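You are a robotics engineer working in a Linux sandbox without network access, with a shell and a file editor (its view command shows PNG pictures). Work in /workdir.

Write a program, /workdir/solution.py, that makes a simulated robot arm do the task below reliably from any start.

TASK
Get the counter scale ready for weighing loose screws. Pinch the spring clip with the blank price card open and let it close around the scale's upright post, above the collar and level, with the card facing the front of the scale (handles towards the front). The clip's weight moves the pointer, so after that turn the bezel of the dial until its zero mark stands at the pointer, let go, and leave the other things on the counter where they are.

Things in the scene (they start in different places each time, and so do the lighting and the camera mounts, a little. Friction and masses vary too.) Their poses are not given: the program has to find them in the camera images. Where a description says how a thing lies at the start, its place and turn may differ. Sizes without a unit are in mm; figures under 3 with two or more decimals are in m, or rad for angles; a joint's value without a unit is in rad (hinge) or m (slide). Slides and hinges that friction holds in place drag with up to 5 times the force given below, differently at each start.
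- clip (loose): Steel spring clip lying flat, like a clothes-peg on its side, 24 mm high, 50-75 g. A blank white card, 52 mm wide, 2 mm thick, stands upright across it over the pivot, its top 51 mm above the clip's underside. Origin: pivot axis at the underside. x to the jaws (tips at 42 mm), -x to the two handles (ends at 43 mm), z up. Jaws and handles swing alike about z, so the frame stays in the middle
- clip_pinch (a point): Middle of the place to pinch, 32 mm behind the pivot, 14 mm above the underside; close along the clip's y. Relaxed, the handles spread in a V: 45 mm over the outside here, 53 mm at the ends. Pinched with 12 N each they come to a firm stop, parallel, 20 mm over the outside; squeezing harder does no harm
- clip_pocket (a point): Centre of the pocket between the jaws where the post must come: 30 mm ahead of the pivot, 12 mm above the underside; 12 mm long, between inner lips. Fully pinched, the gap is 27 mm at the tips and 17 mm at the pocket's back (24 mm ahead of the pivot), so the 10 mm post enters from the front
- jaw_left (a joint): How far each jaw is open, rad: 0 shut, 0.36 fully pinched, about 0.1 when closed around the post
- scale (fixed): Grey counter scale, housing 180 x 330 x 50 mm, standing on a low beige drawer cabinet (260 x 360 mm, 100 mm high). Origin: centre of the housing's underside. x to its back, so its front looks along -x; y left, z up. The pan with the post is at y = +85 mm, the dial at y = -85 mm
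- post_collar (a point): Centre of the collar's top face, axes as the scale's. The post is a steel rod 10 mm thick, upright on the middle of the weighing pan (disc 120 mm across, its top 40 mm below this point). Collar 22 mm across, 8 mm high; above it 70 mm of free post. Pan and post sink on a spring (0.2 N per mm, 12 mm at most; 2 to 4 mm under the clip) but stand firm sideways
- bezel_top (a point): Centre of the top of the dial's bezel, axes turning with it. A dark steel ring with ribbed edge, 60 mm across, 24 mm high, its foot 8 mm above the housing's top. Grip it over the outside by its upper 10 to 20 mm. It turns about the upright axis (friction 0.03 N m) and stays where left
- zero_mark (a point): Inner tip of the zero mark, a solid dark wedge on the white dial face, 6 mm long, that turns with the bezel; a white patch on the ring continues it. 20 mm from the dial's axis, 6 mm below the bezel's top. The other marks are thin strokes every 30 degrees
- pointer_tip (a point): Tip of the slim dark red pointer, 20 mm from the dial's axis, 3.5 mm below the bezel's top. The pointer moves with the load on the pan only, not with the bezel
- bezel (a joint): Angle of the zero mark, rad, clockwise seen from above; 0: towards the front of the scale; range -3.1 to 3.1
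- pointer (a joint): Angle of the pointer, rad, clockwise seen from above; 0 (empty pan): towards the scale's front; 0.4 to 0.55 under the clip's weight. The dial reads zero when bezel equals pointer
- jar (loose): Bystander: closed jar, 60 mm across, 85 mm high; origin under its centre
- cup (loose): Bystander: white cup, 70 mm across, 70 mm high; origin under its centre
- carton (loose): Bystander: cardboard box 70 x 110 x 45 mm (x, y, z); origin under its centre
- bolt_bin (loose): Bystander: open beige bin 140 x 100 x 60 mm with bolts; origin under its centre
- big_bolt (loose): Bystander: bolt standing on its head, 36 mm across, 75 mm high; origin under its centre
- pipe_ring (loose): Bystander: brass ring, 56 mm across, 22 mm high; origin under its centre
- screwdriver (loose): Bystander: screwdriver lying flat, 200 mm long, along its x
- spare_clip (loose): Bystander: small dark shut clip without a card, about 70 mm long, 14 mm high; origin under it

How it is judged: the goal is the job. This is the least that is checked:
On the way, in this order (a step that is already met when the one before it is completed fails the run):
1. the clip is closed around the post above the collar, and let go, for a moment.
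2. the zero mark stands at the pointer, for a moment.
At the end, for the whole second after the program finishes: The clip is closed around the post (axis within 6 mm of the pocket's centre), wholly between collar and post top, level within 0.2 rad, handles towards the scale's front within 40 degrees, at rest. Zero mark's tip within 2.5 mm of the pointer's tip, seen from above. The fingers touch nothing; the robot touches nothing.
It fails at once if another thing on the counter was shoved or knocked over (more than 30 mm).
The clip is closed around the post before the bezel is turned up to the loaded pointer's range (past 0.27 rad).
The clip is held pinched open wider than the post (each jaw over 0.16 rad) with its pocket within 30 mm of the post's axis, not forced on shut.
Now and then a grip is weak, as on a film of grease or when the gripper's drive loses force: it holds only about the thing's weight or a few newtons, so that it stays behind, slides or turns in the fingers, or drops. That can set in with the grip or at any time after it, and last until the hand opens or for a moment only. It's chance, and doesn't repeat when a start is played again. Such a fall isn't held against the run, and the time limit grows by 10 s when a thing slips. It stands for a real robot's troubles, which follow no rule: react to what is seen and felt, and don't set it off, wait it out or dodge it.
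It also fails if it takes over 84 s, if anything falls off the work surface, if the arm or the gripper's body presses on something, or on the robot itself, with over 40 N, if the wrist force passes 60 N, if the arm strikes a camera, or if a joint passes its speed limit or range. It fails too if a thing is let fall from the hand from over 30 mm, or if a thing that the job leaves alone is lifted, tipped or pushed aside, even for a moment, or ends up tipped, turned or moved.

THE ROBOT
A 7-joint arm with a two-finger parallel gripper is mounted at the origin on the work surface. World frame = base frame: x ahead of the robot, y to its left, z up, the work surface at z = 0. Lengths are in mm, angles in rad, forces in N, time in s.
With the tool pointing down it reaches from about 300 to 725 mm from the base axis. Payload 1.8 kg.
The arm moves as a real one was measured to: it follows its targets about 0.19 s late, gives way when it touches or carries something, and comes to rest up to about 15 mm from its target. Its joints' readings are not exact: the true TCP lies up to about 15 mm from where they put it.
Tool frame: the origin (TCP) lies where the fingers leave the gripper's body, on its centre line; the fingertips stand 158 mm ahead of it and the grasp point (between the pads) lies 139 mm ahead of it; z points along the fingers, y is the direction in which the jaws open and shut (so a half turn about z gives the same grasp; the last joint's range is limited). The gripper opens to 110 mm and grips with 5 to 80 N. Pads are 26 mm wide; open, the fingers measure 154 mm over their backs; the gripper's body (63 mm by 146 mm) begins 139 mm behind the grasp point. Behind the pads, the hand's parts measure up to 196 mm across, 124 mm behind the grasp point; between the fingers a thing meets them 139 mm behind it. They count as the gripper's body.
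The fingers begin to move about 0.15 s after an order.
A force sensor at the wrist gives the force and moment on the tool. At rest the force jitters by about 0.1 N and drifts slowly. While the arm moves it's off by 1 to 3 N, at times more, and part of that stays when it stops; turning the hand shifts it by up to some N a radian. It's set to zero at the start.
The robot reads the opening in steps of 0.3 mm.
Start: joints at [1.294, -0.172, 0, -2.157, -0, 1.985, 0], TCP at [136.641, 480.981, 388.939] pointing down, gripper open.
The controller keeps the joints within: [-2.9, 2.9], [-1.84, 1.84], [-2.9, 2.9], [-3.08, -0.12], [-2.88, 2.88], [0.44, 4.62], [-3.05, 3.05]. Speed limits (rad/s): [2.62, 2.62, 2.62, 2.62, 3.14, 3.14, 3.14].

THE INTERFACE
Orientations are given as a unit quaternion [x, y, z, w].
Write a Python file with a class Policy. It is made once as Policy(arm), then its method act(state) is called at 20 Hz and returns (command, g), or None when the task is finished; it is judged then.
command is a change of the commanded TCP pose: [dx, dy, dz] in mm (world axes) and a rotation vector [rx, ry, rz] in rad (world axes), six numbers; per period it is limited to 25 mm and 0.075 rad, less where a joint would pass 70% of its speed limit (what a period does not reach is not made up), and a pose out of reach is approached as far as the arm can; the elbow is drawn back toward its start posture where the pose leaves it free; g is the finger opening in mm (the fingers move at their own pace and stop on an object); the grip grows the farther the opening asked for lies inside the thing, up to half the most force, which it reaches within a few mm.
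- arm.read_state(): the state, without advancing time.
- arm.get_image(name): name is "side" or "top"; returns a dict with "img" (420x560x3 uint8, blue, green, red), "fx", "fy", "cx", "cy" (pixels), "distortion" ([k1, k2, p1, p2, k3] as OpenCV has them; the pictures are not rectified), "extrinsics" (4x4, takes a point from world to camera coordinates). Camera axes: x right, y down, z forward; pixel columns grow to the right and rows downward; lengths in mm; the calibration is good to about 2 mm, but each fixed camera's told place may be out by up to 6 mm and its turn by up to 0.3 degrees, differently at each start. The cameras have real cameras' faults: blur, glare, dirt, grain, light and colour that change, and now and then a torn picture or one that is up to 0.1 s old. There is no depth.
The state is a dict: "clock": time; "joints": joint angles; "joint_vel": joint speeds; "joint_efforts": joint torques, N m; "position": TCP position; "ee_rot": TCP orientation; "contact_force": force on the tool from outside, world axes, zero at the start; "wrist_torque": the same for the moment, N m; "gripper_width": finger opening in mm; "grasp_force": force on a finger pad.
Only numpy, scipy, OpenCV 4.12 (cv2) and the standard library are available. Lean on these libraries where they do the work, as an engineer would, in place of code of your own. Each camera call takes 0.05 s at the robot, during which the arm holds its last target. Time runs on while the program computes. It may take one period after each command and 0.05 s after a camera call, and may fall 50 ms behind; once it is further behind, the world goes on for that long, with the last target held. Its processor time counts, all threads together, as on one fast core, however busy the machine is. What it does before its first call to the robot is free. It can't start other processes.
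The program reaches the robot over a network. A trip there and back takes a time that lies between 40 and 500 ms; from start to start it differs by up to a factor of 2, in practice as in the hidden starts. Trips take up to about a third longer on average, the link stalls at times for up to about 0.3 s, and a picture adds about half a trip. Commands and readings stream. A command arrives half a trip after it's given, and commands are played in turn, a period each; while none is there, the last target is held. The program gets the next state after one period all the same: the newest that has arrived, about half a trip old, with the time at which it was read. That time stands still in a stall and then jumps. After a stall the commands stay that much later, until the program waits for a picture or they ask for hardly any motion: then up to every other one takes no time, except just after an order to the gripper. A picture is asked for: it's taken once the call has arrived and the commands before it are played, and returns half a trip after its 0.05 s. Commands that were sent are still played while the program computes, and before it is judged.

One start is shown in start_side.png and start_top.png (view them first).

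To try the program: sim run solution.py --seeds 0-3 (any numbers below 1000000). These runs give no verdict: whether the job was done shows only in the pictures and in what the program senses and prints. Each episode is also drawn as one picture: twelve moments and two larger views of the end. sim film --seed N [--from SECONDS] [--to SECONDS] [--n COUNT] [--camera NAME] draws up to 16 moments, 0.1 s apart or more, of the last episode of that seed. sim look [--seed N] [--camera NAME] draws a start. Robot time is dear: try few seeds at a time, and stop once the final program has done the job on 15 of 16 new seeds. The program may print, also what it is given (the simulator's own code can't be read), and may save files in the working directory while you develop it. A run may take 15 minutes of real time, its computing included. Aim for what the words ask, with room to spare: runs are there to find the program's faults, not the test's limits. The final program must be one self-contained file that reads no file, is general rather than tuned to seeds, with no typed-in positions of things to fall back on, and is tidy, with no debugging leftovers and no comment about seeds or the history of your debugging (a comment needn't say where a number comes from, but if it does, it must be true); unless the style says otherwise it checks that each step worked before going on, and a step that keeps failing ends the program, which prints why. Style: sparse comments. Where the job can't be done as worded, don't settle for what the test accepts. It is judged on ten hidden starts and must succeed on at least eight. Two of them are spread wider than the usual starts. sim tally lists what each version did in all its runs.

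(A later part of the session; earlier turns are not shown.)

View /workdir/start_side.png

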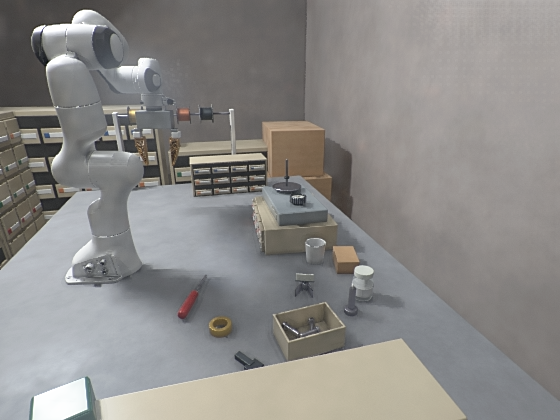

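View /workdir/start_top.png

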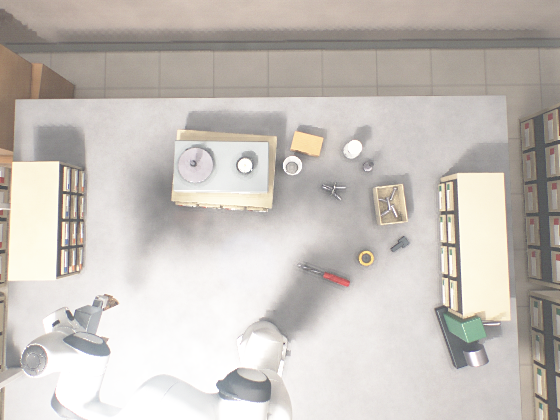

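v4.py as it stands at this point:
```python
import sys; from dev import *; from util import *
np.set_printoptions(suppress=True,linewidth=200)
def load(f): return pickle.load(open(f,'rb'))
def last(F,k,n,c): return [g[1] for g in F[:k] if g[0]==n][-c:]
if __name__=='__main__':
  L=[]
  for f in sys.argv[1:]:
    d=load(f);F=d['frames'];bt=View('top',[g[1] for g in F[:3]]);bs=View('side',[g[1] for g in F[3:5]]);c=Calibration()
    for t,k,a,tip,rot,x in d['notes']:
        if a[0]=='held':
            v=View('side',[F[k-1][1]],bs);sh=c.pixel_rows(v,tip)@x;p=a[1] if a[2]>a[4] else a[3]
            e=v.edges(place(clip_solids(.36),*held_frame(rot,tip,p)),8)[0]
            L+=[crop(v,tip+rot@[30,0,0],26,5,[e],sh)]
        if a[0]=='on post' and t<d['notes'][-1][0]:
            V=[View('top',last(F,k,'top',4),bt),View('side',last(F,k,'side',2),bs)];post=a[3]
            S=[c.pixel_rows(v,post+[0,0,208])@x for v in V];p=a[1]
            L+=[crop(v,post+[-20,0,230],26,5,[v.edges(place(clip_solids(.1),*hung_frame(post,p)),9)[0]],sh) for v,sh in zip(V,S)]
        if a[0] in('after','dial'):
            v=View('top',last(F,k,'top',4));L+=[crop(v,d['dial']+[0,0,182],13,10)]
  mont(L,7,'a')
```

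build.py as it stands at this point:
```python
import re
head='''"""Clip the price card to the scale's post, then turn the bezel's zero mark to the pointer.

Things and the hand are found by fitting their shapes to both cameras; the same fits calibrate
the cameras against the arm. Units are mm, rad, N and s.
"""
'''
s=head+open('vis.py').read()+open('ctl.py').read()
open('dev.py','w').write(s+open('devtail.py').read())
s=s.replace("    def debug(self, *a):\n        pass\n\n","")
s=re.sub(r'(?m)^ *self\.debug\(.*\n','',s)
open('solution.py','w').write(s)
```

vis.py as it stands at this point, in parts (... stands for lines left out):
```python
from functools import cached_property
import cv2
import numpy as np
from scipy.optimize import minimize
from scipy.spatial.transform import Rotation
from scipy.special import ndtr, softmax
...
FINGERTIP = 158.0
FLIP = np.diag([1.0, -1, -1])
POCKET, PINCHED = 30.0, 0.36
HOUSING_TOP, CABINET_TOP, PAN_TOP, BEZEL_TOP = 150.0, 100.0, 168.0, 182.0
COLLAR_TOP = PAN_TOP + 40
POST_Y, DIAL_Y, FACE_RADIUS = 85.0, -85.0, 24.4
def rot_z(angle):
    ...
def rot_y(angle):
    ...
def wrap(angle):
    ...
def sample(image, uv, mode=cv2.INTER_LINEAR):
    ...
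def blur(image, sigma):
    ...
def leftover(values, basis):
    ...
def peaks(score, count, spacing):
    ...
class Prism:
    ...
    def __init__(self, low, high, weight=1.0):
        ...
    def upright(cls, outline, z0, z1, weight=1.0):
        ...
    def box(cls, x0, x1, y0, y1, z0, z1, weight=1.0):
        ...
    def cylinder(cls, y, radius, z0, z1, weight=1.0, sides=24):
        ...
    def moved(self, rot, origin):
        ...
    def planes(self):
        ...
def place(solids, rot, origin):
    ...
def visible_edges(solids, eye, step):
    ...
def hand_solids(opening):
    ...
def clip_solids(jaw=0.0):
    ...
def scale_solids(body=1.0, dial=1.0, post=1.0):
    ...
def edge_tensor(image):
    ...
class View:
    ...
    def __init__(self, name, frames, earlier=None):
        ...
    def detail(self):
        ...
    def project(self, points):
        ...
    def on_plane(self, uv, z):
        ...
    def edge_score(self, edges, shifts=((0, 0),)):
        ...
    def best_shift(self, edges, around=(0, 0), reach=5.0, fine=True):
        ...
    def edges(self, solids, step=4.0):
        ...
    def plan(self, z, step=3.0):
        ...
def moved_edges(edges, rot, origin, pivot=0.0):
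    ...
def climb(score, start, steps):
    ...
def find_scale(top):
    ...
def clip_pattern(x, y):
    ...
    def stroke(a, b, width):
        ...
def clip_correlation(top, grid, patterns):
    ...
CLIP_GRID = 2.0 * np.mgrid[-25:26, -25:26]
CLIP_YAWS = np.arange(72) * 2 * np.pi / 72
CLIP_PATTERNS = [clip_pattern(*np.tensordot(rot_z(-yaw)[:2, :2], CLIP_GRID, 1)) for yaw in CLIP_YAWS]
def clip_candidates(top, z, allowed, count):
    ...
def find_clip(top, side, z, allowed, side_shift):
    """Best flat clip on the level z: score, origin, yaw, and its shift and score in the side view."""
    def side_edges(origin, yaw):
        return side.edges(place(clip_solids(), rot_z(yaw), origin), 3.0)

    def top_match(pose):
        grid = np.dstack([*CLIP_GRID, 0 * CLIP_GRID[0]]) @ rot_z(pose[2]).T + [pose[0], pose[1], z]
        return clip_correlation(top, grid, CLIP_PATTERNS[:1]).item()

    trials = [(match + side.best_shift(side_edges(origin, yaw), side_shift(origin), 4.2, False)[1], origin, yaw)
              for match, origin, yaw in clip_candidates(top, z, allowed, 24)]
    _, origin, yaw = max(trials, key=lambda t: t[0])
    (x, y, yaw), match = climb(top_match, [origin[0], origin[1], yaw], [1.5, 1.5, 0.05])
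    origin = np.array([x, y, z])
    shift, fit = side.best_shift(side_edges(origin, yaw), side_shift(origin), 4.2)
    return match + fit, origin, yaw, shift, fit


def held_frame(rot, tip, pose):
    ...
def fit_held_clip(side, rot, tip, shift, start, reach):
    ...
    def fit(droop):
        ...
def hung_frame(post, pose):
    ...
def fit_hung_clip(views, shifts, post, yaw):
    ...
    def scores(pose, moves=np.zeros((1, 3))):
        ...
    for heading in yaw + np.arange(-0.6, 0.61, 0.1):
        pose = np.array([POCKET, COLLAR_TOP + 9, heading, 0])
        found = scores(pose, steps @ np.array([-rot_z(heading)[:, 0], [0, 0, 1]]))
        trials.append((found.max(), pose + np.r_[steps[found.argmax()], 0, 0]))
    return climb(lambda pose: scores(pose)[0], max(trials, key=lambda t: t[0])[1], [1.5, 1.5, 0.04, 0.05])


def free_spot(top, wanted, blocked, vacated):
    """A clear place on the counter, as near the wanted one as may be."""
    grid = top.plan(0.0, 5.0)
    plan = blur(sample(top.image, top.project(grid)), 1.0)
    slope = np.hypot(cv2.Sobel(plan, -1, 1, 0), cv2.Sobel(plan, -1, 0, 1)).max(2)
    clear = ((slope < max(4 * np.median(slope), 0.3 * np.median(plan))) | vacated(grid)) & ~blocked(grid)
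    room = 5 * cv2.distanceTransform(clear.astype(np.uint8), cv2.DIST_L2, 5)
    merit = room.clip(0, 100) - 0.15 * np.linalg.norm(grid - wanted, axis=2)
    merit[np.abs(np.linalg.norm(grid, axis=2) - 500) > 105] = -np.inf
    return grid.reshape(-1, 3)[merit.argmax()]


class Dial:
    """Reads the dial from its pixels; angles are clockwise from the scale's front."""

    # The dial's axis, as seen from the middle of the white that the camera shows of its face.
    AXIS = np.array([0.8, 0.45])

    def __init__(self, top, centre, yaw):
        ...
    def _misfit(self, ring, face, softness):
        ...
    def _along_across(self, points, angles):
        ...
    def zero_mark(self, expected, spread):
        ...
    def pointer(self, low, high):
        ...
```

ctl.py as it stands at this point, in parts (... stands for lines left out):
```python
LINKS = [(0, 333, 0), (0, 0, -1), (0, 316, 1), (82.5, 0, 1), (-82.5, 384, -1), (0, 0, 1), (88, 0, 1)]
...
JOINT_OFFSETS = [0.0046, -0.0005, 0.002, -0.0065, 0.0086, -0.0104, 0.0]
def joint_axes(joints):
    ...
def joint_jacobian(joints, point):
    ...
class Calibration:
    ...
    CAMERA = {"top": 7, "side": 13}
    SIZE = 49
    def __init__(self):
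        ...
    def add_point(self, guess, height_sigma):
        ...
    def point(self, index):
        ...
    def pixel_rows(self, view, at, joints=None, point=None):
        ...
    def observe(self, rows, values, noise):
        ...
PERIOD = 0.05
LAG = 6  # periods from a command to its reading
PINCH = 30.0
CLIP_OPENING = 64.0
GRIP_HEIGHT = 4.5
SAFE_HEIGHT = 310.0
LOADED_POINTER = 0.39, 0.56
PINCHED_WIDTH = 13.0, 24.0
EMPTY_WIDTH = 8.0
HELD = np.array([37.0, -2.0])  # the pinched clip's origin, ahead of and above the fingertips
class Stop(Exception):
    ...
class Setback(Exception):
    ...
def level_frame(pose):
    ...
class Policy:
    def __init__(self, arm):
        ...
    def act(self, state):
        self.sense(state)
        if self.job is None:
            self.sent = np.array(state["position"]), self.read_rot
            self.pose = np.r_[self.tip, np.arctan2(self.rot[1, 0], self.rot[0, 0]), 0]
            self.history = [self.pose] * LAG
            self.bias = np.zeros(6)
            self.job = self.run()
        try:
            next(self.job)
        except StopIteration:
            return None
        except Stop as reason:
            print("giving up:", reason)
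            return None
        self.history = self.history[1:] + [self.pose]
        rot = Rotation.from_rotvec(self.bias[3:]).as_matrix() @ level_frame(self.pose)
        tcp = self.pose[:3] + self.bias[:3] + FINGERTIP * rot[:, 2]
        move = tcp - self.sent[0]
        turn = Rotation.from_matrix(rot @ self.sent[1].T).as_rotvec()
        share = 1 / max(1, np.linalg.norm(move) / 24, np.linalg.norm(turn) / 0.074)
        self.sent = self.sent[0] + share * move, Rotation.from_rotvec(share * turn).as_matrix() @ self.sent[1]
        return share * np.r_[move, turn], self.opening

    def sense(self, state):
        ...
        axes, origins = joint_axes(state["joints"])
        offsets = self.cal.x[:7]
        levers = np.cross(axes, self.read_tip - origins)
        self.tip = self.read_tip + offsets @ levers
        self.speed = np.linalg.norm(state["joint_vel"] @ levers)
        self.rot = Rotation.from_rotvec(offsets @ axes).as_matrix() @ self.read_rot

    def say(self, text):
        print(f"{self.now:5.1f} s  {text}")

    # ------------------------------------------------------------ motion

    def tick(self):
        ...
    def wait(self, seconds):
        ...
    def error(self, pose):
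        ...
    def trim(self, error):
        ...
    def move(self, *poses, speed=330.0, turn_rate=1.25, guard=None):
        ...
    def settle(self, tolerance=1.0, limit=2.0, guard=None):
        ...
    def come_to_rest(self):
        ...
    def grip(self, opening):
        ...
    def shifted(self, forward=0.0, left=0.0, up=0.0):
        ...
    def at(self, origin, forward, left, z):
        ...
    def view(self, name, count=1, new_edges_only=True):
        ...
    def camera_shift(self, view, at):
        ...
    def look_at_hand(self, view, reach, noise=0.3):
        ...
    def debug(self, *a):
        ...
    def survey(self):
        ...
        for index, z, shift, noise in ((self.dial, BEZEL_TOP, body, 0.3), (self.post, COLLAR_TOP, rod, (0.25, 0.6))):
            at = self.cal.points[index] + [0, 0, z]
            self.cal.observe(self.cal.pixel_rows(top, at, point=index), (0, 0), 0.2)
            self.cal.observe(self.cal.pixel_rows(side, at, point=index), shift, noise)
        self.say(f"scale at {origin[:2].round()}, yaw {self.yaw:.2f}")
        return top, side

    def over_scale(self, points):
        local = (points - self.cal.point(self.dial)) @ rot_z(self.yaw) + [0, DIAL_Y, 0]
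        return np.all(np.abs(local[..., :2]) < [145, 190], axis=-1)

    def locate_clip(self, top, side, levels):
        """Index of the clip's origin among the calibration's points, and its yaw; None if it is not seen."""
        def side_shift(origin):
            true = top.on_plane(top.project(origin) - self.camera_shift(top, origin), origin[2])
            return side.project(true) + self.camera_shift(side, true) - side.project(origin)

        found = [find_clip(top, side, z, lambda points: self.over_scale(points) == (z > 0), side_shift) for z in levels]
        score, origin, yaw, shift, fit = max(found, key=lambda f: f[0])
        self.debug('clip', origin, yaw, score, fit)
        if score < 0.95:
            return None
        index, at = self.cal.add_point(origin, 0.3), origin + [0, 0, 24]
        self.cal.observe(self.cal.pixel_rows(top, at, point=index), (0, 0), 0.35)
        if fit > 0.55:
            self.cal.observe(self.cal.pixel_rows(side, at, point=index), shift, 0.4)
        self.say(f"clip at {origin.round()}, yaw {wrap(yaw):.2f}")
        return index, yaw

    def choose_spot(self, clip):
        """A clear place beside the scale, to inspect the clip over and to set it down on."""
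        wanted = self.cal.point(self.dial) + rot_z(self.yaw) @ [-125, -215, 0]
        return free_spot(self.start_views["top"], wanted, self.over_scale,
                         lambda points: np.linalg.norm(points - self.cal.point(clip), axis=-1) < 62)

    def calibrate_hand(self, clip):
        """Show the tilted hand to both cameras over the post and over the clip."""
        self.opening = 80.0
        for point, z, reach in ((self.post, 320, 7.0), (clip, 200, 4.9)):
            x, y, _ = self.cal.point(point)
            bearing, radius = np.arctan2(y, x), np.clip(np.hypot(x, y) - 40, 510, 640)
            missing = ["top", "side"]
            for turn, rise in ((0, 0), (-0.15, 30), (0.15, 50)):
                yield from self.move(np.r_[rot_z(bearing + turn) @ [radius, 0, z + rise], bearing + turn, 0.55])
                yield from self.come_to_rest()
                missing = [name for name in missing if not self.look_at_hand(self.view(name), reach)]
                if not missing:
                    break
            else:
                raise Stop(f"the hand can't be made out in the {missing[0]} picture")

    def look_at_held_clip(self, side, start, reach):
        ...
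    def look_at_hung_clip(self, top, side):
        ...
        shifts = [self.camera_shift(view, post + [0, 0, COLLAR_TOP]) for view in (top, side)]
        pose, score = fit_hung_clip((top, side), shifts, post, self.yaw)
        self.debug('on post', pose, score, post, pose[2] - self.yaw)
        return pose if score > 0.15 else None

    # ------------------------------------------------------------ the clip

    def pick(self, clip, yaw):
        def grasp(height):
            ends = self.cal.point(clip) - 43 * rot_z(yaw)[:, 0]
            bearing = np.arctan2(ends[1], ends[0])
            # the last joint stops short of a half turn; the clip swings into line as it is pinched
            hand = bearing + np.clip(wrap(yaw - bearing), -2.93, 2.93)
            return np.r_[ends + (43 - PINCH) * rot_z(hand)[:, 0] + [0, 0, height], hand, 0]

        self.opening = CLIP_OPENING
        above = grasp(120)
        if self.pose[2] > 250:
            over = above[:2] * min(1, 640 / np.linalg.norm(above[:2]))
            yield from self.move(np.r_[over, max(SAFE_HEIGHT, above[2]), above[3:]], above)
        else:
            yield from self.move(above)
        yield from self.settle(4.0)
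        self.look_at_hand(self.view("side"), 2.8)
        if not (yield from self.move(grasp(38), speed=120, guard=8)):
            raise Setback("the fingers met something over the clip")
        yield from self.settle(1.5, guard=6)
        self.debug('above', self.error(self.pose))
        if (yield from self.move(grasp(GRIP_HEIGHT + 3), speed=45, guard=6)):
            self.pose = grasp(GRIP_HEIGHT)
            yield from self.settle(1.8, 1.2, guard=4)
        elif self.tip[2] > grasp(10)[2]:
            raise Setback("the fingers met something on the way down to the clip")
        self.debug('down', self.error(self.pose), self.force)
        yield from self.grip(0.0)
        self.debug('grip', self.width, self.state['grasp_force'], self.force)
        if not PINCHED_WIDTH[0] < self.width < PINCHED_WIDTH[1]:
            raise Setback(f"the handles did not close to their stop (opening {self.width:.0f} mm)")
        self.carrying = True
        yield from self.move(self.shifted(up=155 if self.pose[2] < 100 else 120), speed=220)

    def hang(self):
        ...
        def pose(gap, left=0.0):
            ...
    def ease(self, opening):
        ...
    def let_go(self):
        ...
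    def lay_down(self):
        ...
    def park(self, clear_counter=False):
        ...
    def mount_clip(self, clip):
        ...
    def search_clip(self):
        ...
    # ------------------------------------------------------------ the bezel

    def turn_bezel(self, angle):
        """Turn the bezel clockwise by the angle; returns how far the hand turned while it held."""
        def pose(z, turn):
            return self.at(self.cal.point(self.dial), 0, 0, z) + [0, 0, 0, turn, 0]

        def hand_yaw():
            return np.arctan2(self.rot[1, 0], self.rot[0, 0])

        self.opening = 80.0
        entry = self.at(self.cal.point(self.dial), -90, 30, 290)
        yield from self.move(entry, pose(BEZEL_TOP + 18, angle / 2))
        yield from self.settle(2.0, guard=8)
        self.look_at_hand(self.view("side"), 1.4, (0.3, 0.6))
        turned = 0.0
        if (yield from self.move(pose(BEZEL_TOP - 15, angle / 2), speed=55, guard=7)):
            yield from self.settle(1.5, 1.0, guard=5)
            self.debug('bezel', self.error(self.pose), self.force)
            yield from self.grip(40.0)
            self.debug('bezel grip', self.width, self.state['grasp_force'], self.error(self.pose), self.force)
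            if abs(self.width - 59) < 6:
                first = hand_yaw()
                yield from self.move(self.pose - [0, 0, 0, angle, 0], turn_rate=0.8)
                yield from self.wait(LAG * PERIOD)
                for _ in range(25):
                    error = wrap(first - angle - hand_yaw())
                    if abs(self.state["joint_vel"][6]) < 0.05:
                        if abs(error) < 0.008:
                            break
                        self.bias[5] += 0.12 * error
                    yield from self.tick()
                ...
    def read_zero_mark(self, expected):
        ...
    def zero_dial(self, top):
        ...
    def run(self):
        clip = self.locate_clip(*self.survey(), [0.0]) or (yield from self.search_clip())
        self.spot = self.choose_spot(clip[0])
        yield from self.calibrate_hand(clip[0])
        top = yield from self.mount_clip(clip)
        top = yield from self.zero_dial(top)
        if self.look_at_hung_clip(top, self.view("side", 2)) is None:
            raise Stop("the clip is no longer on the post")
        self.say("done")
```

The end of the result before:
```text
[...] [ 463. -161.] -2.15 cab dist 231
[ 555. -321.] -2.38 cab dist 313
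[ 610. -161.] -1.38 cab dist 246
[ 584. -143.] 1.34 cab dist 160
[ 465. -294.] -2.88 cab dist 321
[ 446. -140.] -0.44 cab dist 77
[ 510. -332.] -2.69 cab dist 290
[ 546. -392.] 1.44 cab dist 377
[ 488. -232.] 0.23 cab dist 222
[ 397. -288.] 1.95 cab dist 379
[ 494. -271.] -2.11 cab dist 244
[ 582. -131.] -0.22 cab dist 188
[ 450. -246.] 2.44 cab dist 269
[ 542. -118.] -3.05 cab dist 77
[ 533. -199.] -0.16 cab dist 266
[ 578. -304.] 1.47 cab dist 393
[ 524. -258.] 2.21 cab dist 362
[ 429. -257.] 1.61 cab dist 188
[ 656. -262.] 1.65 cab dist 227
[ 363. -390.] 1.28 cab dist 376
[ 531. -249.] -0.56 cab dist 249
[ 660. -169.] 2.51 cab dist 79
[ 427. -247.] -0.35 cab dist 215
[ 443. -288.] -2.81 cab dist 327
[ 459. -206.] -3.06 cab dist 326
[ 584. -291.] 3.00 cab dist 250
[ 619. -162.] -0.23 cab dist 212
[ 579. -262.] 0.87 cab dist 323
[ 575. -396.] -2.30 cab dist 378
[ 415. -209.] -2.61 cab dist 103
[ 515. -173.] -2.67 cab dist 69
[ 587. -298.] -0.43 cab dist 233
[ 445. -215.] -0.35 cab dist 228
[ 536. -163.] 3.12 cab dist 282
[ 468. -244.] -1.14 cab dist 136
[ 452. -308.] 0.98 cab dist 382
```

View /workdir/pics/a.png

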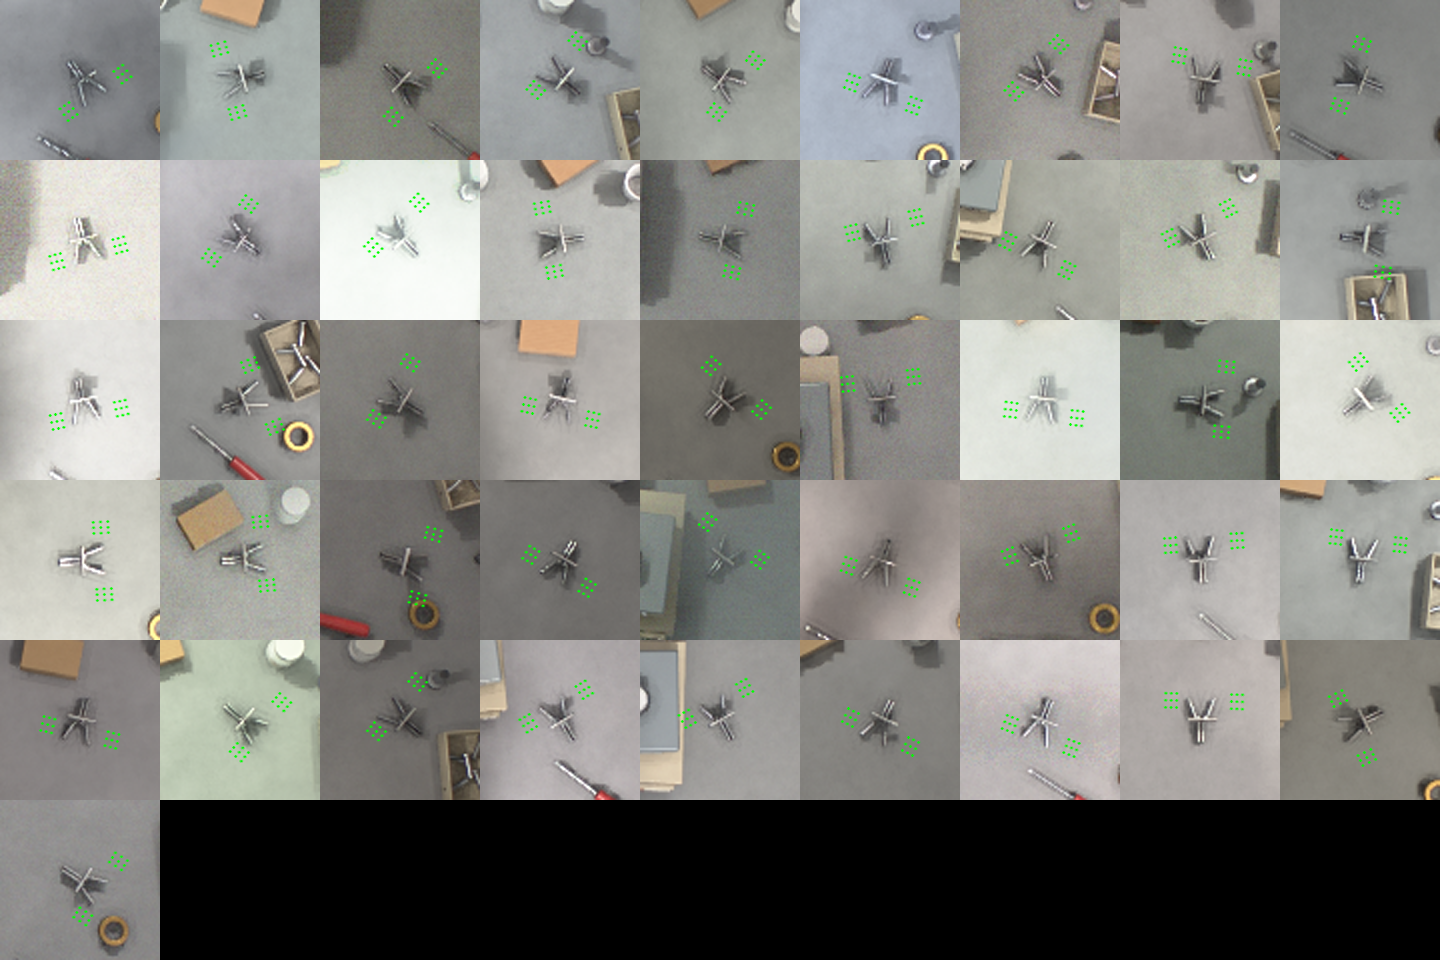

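```bash
cd /workdir && cat > t22.py <<'E'
from v4 import *
R=load('truth.pkl')
def ridges(top,o,y):
    out=[]
    for a,b,z,w in (((-14,14),(-38,23),24,5.5),((-14,-14),(-38,-23),24,5.5),((10,0),(38,0),24,0),((0,8),(0,24),50,5.5),((0,-8),(0,-24),50,5.5)):
        P=np.linspace(a,b,8);d=np.subtract(b,a)/np.linalg.norm(np.subtract(b,a));n=np.array([-d[1],d[0]])
        off=np.arange(-12,12.1,1)
        G=P[None]+off[:,None,None]*n;G=np.dstack([G,np.full(G.shape[:2],z)])@rot_z(y).T+o
        I=sample(top.detail,top.project(G),cv2.INTER_CUBIC).mean(1)
        if w: out.append(max(I[12+k]-max(I[12+k-5],I[12+k+5]) for k in(-2,-1,0,1,2)))
        else: out.append(I[7:18].max()-max(I[2],I[-3]))
    return np.array(out)
T=[];Fs=[]
for d,r in zip(starts(),R):
    top=View('top',d['top'])
    t=[];f=[]
    for o,y,m,e in r['C']:
        q=ridges(top,o,y)
        (t if np.linalg.norm(o-r['o'])<8 else f if np.linalg.norm(o-r['o'])>25 else []).append((m,e,q,o))
    g=lambda x:x[0]+x[1]+.5*np.clip(x[2],-.2,.8).mean()
    a=max(t,key=g);b=max(f,key=g);b0=max(f,key=lambda x:x[0]+x[1])
    print('true %.2f %.2f'%a[:2],a[2].round(1),'| false %.2f %.2f'%b[:2],b[2].round(1),'| old %.2f %.2f new %.2f %.2f'%(a[0]+a[1],b0[0]+b0[1],g(a),g(b)))
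E
python3 t22.py
```

```text
true 0.57 0.78 [3.6 3.2 3.1 0.2 3.2] | false 0.27 0.34 [ 0.7  2.3 -0.1  0.7  2.4] | old 1.34 0.72 new 1.68 0.90
true 0.51 0.79 [1.3 1.9 0.3 2.8 2.7] | false 0.27 0.38 [-0.   1.7  0.6  0.1  0.2] | old 1.31 0.82 new 1.66 0.82
true 0.48 0.77 [0.6 1.6 0.3 2.9 3. ] | false 0.32 0.39 [0.1 0.4 0.2 0.4 0.5] | old 1.25 0.72 new 1.59 0.88
true 0.44 0.61 [ 0.3 -0.4 -0.2  2.9  3.4] | false 0.28 0.42 [-0.   1.4  1.3  0.1  0.1] | old 1.05 0.73 new 1.20 0.88
true 0.51 0.75 [2.3 2.6 0.5 2.6 2.4] | false 0.33 0.40 [ 1.8  1.7 -0.1  0.7  1.9] | old 1.27 0.76 new 1.63 1.03
true 0.47 0.86 [1.6 2.4 0.3 3.  2.8] | false 0.32 0.42 [ 1.4  0.2  0.7 -0.1 -0.1] | old 1.33 0.74 new 1.68 0.88
true 0.53 0.59 [2.7 2.8 2.3 1.7 1.4] | false 0.35 0.37 [1.2 1.9 0.  1.4 2.3] | old 1.12 0.79 new 1.52 1.05
true 0.41 0.78 [1.  0.4 0.5 2.5 2.2] | false 0.28 0.35 [ 0.2  0.7 -0.   1.1  2.4] | old 1.19 0.81 new 1.51 0.88
true 0.55 0.83 [1.3 2.2 1.5 1.6 2.1] | false 0.31 0.34 [-0.4  2.5 -0.   1.8  2.1] | old 1.38 0.73 new 1.78 0.87
true 0.40 0.79 [1.3 2.  1.4 0.7 1.6] | false 0.28 0.45 [0.2 0.6 0.6 0.4 0.6] | old 1.19 0.77 new 1.58 0.96
true 0.43 0.76 [2.2 1.7 1.  1.1 2.2] | false 0.31 0.35 [2.2 0.  1.4 0.7 0. ] | old 1.20 0.75 new 1.60 0.90
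true 0.37 0.82 [1.3 1.5 0.7 0.3 1.7] | false 0.28 0.39 [ 1.9  0.2  0.6  0.1 -0. ] | old 1.19 0.73 new 1.52 0.84
true 0.51 0.90 [1.4 2.1 0.2 1.7 3. ] | false 0.28 0.40 [-0.1  1.4 -0.   0.8  2.4] | old 1.42 0.77 new 1.76 0.90
true 0.45 0.74 [1.  1.6 0.2 2.2 2.5] | false 0.34 0.32 [1.8 0.2 1.1 0.4 0.1] | old 1.19 0.71 new 1.53 0.90
true 0.44 0.79 [1.4 1.3 0.  2.4 1.4] | false 0.26 0.51 [0.3 2.3 0.  0.5 1.1] | old 1.23 0.78 new 1.55 1.02
true 0.61 0.87 [3.3 2.  1.7 2.1 2.4] | false 0.26 0.49 [-0.1  1.9  0.1  0.   0.7] | old 1.49 0.79 new 1.89 0.90
true 0.48 0.92 [1.5 1.3 1.2 1.2 1.7] | false 0.30 0.36 [ 0.2  3.  -0.   0.3  2.2] | old 1.40 0.73 new 1.80 0.86
true 0.37 0.76 [1.  0.2 0.3 2.5 2.4] | false 0.25 0.51 [ 0.3  1.7  0.9  0.2 -0. ] | old 1.13 0.76 new 1.41 0.96
true 0.48 0.88 [1.5 1.8 1.3 2.1 1.8] | false 0.34 0.41 [0.2 0.3 0.1 0.2 0. ] | old 1.36 0.82 new 1.76 0.83
true 0.52 0.73 [3.6 2.8 1.5 2.1 2.3] | false 0.30 0.46 [ 0.2  3.1  1.3 -0.1 -0.1] | old 1.25 0.75 new 1.65 0.92
true 0.44 0.74 [ 0.8  1.3 -0.1  2.9  3. ] | false 0.29 0.47 [ 0.8  3.2 -0.1  1.4  1.3] | old 1.18 0.77 new 1.48 1.07
true 0.35 0.83 [-0.1  0.4 -0.2  3.1  2.4] | false 0.34 0.43 [ 1.2  2.1 -0.1  1.9  1.8] | old 1.18 0.77 new 1.35 1.08
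true 0.54 0.81 [1.9 2.4 3.  2.5 1.5] | false 0.29 0.35 [-0.1  2.7  1.3  0.1  0.2] | old 1.35 0.73 new 1.75 0.83
true 0.46 0.79 [1.  0.8 0.5 3.1 2.5] | false 0.29 0.42 [ 0.7  3.5 -0.   0.6  1.3] | old 1.24 0.81 new 1.61 1.00
true 0.50 0.77 [1.9 2.5 1.  2.5 2.3] | false 0.26 0.42 [ 1.6  0.   0.4  0.1 -0.1] | old 1.27 0.76 new 1.67 0.80
true 0.49 0.76 [2.2 2.2 1.7 1.5 1.3] | false 0.28 0.45 [ 0.1  2.5 -0.   0.2  0.6] | old 1.25 0.73 new 1.65 0.90
true 0.38 0.81 [ 0.6  0.3 -0.   2.3  2.5] | false 0.45 0.40 [ 0.2  0.  -0.1  0.1  0.3] | old 1.20 0.85 new 1.44 0.90
true 0.51 0.72 [2.3 2.3 1.2 0.6 2.5] | false 0.31 0.38 [ 1.7  2.3 -0.1  0.7  1.3] | old 1.23 0.78 new 1.61 1.00
true 0.60 0.78 [3.  2.4 2.4 1.9 2. ] | false 0.32 0.48 [0.7 2.9 0.  1.4 1.6] | old 1.38 0.80 new 1.78 1.11
true 0.39 0.60 [1.6 0.1 0.1 2.8 3.2] | false 0.28 0.38 [ 0.4  2.9 -0.1  1.4  1.4] | old 0.99 0.70 new 1.25 0.94
true 0.42 0.90 [1.7 1.8 2.8 1.8 2.7] | false 0.26 0.47 [ 0.6  1.4  0.4  0.2 -0.1] | old 1.32 0.81 new 1.72 0.92
true 0.44 0.74 [0.6 1.7 2.5 2.3 1.8] | false 0.26 0.40 [ 0.2  0.2 -0.2  1.9  0.9] | old 1.18 0.67 new 1.56 0.85
true 0.58 0.60 [3.  3.  0.3 1.4 3.8] | false 0.34 0.44 [ 4.2 -0.   1.   1.1  0. ] | old 1.19 0.82 new 1.53 1.02
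true 0.49 0.70 [ 2.   1.8  2.6 -0.2  2.8] | false 0.32 0.49 [ 0.   1.8  0.2 -0.   0.6] | old 1.18 0.81 new 1.48 0.97
true 0.53 0.89 [2.3 1.4 1.7 1.6 2.7] | false 0.28 0.44 [ 0.4  2.4 -0.6  1.4  1.9] | old 1.41 0.86 new 1.81 0.98
true 0.50 0.79 [3.4 2.7 1.8 0.6 1.1] | false 0.28 0.43 [ 3.1  1.   0.1  1.1 -0.1] | old 1.29 0.75 new 1.67 0.95
true 0.49 0.88 [1.9 1.1 0.5 2.8 2.3] | false 0.26 0.52 [-0.5  2.1 -0.1  1.4  2. ] | old 1.37 0.90 new 1.75 0.98
true 0.51 0.86 [2.  1.1 0.3 2.8 2.5] | false 0.26 0.41 [ 1.3  0.6  0.6  0.  -0.2] | old 1.37 0.69 new 1.72 0.85
true 0.47 0.67 [1.9 0.9 0.2 3.  3. ] | false 0.25 0.39 [1.9 2.2 0.1 0.2 0.5] | old 1.15 0.67 new 1.49 0.88
true 0.50 0.81 [2.  2.  0.5 1.7 2.6] | false 0.35 0.43 [1.4 2.  0.  1.  1.6] | old 1.31 0.84 new 1.68 1.10
true 0.48 0.86 [2.5 2.2 0.9 2.3 2.8] | false 0.29 0.38 [ 0.5  2.2 -0.1  1.5  1.8] | old 1.34 0.80 new 1.74 0.95
true 0.60 0.88 [3.5 2.1 2.6 2.3 2.9] | false 0.27 0.37 [0.5 3.5 0.1 0.5 0.9] | old 1.49 0.67 new 1.89 0.92
true 0.56 0.87 [2.4 2.9 1.3 2.3 1.7] | false 0.29 0.39 [0.7 2.1 0.  1.5 1.5] | old 1.43 0.70 new 1.83 0.99
true 0.55 0.85 [2.7 1.9 1.9 1.9 1.9] | false 0.28 0.36 [ 1.9  0.1  1.2  0.4 -0. ] | old 1.40 0.70 new 1.80 0.85
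true 0.47 0.91 [1.4 1.2 1.3 2.1 2.1] | false 0.27 0.42 [-0.6  3.2  0.4  1.3  1.6] | old 1.38 0.88 new 1.78 0.95
true 0.50 0.37 [1.9 1.9 1.7 3.  2.3] | false 0.28 0.39 [ 0.6  3.1 -0.   0.7  0.3] | old 0.86 0.68 new 1.26 0.90
```

```bash
cd /workdir && python3 - <<'E'
import re
v=open('vis.py').read();c=open('ctl.py').read()
a=v.index('def free_spot');b=v.index('class Dial')
v=v[:a]+'''class Counter:
    """Free room on the counter: the distance to the scale's cabinet or to any outline but the clip's."""

    STEP = 4.0

    def __init__(self, top, clip, cabinet_gap):
        self.top, self.cabinet_gap = top, cabinet_gap
        self.grid = top.plan(0.0, self.STEP)
        plan = blur(sample(top.image, top.project(self.grid)), 1.0)
        slope = np.hypot(cv2.Sobel(plan, -1, 1, 0), cv2.Sobel(plan, -1, 0, 1)).max(2)
        own = np.linalg.norm(self.grid - top.on_plane(top.project(clip + [0, 0, 12]), 0), axis=2) < 62
        clear = (slope < max(4 * np.median(slope), 0.3 * np.median(plan))) | own
        self.map = self.STEP * cv2.distanceTransform(clear.astype(np.uint8), cv2.DIST_L2, 5)

    def room(self, points):
        cells = (self.top.on_plane(self.top.project(points), 0) - self.grid[0, 0]) / self.STEP
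        return np.minimum(sample(self.map, cells[..., 1::-1]), self.cabinet_gap(points))

    def free_spot(self, wanted):
        merit = self.room(self.grid).clip(0, 100) - 0.15 * np.linalg.norm(self.grid - wanted, axis=2)
        merit[np.abs(np.linalg.norm(self.grid, axis=2) - 500) > 105] = -np.inf
        return self.grid.reshape(-1, 3)[merit.argmax()]

    def freeing_turn(self, origin, yaw):
        """How far to turn the clip where it lies to make room for the fingers at its handles; 0 if there is room."""
        backs = np.array([(x, side * y, z) for x in (-43, -30, -17) for side in (-1, 1)
                          for y, z in ((45, 25), (56, 55), (65, 85))])
        turns = np.arange(-12, 13) * 0.2
        room = self.room(np.array([backs @ rot_z(yaw + turn).T + origin for turn in turns])).min(1)
        merit = room.clip(-20, 22) - 3 * np.abs(turns)
        straight = len(turns) // 2
        return turns[merit.argmax()] if room[straight] < 5 and merit.max() > merit[straight] + 3 else 0.0


'''+v[b:]
v=v.replace('''    """Best flat clip on the level z: score, origin, yaw, and its shift and score in the side view."""''','''    """Best flat clip on the level z: certainty, origin, yaw, and its shift and score in the side view."""''')
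v=v.replace('''    _, origin, yaw = max(trials, key=lambda t: t[0])
    (x, y''','''    best, origin, yaw = max(trials, key=lambda t: t[0])
    lead = best - max(score for score, rival, _ in trials if np.linalg.norm(rival - origin) > 30)
    (x, y''').replace("return match + fit, origin","return match + fit + lead, origin")
open('vis.py','w').write(v)

a=c.index('    def over_scale');b=c.index('    def locate_clip')
c=c[:a]+'''    def cabinet_gap(self, points):
        """Distance from the cabinet, with an allowance for the scale standing off its middle; negative over it."""
        local = (points - self.cal.point(self.dial)) @ rot_z(self.yaw) + [0, DIAL_Y, 0]
        return np.max(np.abs(local[..., :2]) - [145, 192], axis=-1)

'''+c[b:]
c=c.replace("def locate_clip(self, top, side, levels):","def locate_clip(self, top, side, levels, least=1.05):")
c=c.replace('''        found = [find_clip(top, side, z, lambda points: self.over_scale(points) == (z > 0), side_shift) for z in levels]
        score, origin''','''        found = [find_clip(top, side, z, lambda points: (self.cabinet_gap(points) < 0) == (z > 0), side_shift)
                 for z in levels]
        score, origin''').replace("if score < 0.95:","if score < least:")
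a=c.index('    def choose_spot');b=c.index('    def calibrate_hand')
c=c[:a]+c[b:]
c=c.replace('''        clip = self.locate_clip(*self.survey(), [0.0]) or (yield from self.search_clip())
        self.spot = self.choose_spot(clip[0])
''','''        clip = self.locate_clip(*self.survey(), [0.0], 0.85) or (yield from self.search_clip())
        self.counter = Counter(self.start_views["top"], self.cal.point(clip[0]), self.cabinet_gap)
        # a place beside the scale to inspect the clip over and to set it down on
        self.spot = self.counter.free_spot(self.cal.point(self.dial) + rot_z(self.yaw) @ [-125, -215, 0])
''')
c=c.replace('''    def pick(self, clip, yaw):
''','''    def hover(self, above):
        if self.pose[2] > 250:
            over = above[:2] * min(1, 640 / np.linalg.norm(above[:2]))
            yield from self.move(np.r_[over, max(SAFE_HEIGHT, above[2]), above[3:]], above)
        else:
            yield from self.move(above)
        yield from self.settle(4.0)
        self.look_at_hand(self.view("side"), 2.8)

    def turn_clip(self, clip, yaw, turn):
        """Turn the clip where it lies by its card, a grip that takes little room; returns its new yaw."""
        def grasp(height, hand):
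            return np.r_[self.cal.point(clip) + [0, 0, height], hand, 0]

        bearing = np.arctan2(*self.cal.point(clip)[1::-1])
        hand = bearing + (yaw + turn / 2 - bearing) % np.pi - np.pi / 2 - turn / 2
        self.say(f"no room at the handles: turning the clip by {turn:.1f}")
        self.opening = 26.0
        yield from self.hover(grasp(120, hand))
        if (yield from self.move(grasp(62, hand), speed=120, guard=8)):
            yield from self.settle(2.0, guard=6)
        if not (yield from self.move(grasp(36, hand), speed=60, guard=6)):
            raise Setback("the fingers met something on the way down to the card")
        yield from self.grip(0.0)
        self.debug('card', self.width, self.state['grasp_force'], self.error(self.pose), self.force)
        if not 0.5 < self.width < 6:
            raise Setback("the card is not between the fingers")
        yield from self.move(grasp(37, hand + turn))
        yield from self.settle(2.0, 1.0, guard=10)
        yaw += turn + wrap(self.hand_yaw() - hand - turn)
        self.debug('card turned', self.width, self.state['grasp_force'], self.error(self.pose), self.force)
        yield from self.grip(26.0)
        yield from self.move(self.shifted(up=60), speed=200)
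        return yaw

    def pick(self, clip, yaw):
''')
c=c.replace('''        self.opening = CLIP_OPENING
        above = grasp(120)
        if self.pose[2] > 250:
            over = above[:2] * min(1, 640 / np.linalg.norm(above[:2]))
            yield from self.move(np.r_[over, max(SAFE_HEIGHT, above[2]), above[3:]], above)
        else:
            yield from self.move(above)
        yield from self.settle(4.0)
        self.look_at_hand(self.view("side"), 2.8)
''','''        origin = self.cal.point(clip)
        turn = self.counter.freeing_turn(origin, yaw) if origin[2] < 10 else 0
        if turn:
            yaw = yield from self.turn_clip(clip, yaw, turn)
        self.opening = CLIP_OPENING
        yield from self.hover(grasp(120))
''')
c=c.replace('''        def hand_yaw():
            return np.arctan2(self.rot[1, 0], self.rot[0, 0])

''','').replace('= hand_yaw()','= self.hand_yaw()').replace('- hand_yaw()','- self.hand_yaw()')
c=c.replace("np.r_[self.tip, np.arctan2(self.rot[1, 0], self.rot[0, 0]), 0]","np.r_[self.tip, self.hand_yaw(), 0]")
c=c.replace('''    def say(self''','''    def hand_yaw(self):
        return np.arctan2(self.rot[1, 0], self.rot[0, 0])

    def say(self''')
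open('ctl.py','w').write(c)
E
python3 build.py
cat > t23.py <<'E'
from v4 import *
from multiprocessing import Pool
def go(d):
    top,side=View('top',d['top']),View('side',d['side'][:2]);p=Base(None);it=iter([top,side]);p.view=lambda *a:next(it);p.now=0;p.say=lambda t:0;N=[];p.debug=lambda *a:N.append(a)
    p.survey();i,y=p.locate_clip(top,side,[0.],.85);_,o,y,s,fit=N[-1];o=p.cal.point(i)
    C=Counter(top,o,p.cabinet_gap);t=C.freeing_turn(o,y);sp=C.free_spot(p.cal.point(p.dial) + rot_z(p.yaw) @ [-125, -215, 0])
    fp=lambda y:np.array([(x, side * y_, z) for x in (-43, -30, -17) for side in (-1, 1) for y_, z in ((45, 25), (56, 55), (65, 85))])@rot_z(y).T+o
    r0,r1=[C.room(fp(a)[None]).min() for a in(y,y+t)]
    # certainty with the clip masked out
    f=find_clip(top,side,0.,lambda P:(p.cabinet_gap(P)>0)&(np.linalg.norm(P-o,axis=-1)>70),lambda a:p.camera_shift(side,a))[0]
    im=crop(top,o,40,2,[fp(y+t)]);cv2.putText(im,'%.0f>%.0f t%.1f'%(r0,r1,t),(2,14),0,.45,(0,0,255) if t else (255,0,0))
    return 'cert %.2f absent %.2f room %.0f %.0f turn %.1f spot %s %.0f'%(s,f,r0,r1,t,sp[:2],C.room(sp[None,None]).item()),im
with Pool(4) as P: R=P.map(go,starts())
for r in R:print(r[0])
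mont([r[1] for r in R],8,'a')
E
python3 t23.py
```

View /workdir/pics/a.png

```text
cert 2.05 absent 0.74 room 46 46 turn 0.0 spot [424. -84.] 101
cert 1.81 absent 0.87 room 37 37 turn 0.0 spot [ 384. -124.] 100
cert 1.85 absent 0.74 room 57 57 turn 0.0 spot [ 400. -120.] 100
cert 1.43 absent 0.73 room 1 24 turn 0.6 spot [ 424. -104.] 101
cert 1.79 absent 0.80 room 71 71 turn 0.0 spot [396.   4.] 103
cert 2.03 absent 0.79 room 54 54 turn 0.0 spot [ 416. -236.] 100
cert 1.50 absent 0.84 room 57 57 turn 0.0 spot [396. -24.] 105
cert 1.60 absent 0.95 room 4 24 turn 0.6 spot [392. -56.] 100
cert 2.05 absent 0.77 room 67 67 turn 0.0 spot [ 444. -160.] 100
cert 1.71 absent 0.84 room 47 47 turn 0.0 spot [ 452. -156.] 101
cert 1.70 absent 0.73 room 115 115 turn 0.0 spot [392. -60.] 100
cert 1.72 absent 0.76 room 60 60 turn 0.0 spot [ 436. -104.] 109
cert 2.17 absent 0.85 room 23 23 turn 0.0 spot [396. -16.] 101
cert 1.71 absent 0.80 room 59 59 turn 0.0 spot [ 416. -128.] 100
cert 1.71 absent 0.84 room 31 31 turn 0.0 spot [540. -96.] 108
cert 2.23 absent 0.82 room -3 23 turn 0.8 spot [ 436. -180.] 106
cert 2.11 absent 0.83 room 33 33 turn 0.0 spot [ 460. -160.] 106
cert 1.67 absent 0.87 room 0 22 turn 1.6 spot [ 452. -164.] 101
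cert 1.95 absent 0.89 room 68 68 turn 0.0 spot [ 488. -128.] 107
cert 1.77 absent 0.79 room 0 0 turn 0.0 spot [396. -24.] 105
cert 1.67 absent 0.78 room 35 35 turn 0.0 spot [ 396. -144.] 102
cert 1.67 absent 0.92 room 68 68 turn 0.0 spot [392. -60.] 104
cert 1.98 absent 0.77 room 0 26 turn -0.6 spot [ 404. -184.] 100
cert 1.69 absent 0.94 room -1 30 turn -0.8 spot [ 408. -164.] 100
cert 1.80 absent 0.81 room 139 139 turn 0.0 spot [540. -72.] 100
cert 1.80 absent 0.73 room 3 14 turn 2.0 spot [396. -16.] 104
cert 1.63 absent 0.94 room 103 103 turn 0.0 spot [424. -44.] 101
cert 1.77 absent 0.89 room 65 65 turn 0.0 spot [ 440. -192.] 109
cert 2.06 absent 0.83 room 11 11 turn 0.0 spot [ 432. -160.] 109
cert 1.32 absent 0.71 room 0 29 turn 2.4 spot [ 396. -160.] 100
cert 1.94 absent 0.91 room 4 24 turn -2.0 spot [ 432. -136.] 95
cert 1.71 absent 0.69 room 6 6 turn 0.0 spot [ 484. -224.] 101
cert 1.63 absent 0.90 room 76 76 turn 0.0 spot [ 404. -156.] 102
cert 1.60 absent 0.89 room 84 84 turn 0.0 spot [ 384. -100.] 102
cert 2.02 absent 0.95 room 112 112 turn 0.0 spot [396.   0.] 108
cert 1.95 absent 0.78 room 2 26 turn 0.4 spot [ 512. -156.] 106
cert 1.91 absent 1.04 room 67 67 turn 0.0 spot [392. -52.] 117
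cert 2.09 absent 0.75 room 24 24 turn 0.0 spot [468. -72.] 101
cert 1.66 absent 0.70 room 2 22 turn 0.4 spot [ 424. -204.] 100
cert 1.83 absent 0.87 room 9 9 turn 0.0 spot [ 464. -228.] 109
cert 1.94 absent 0.84 room -21 30 turn -1.4 spot [ 448. -224.] 101
cert 2.36 absent 0.69 room 85 85 turn 0.0 spot [ 388. -184.] 101
cert 2.18 absent 0.75 room 53 53 turn 0.0 spot [ 384. -100.] 103
cert 2.15 absent 0.75 room 79 79 turn 0.0 spot [472.  -4.] 107
cert 1.94 absent 0.98 room 53 53 turn 0.0 spot [ 508. -228.] 107
cert 1.09 absent 0.68 room 2 26 turn -0.4 spot [392. -52.] 114
```

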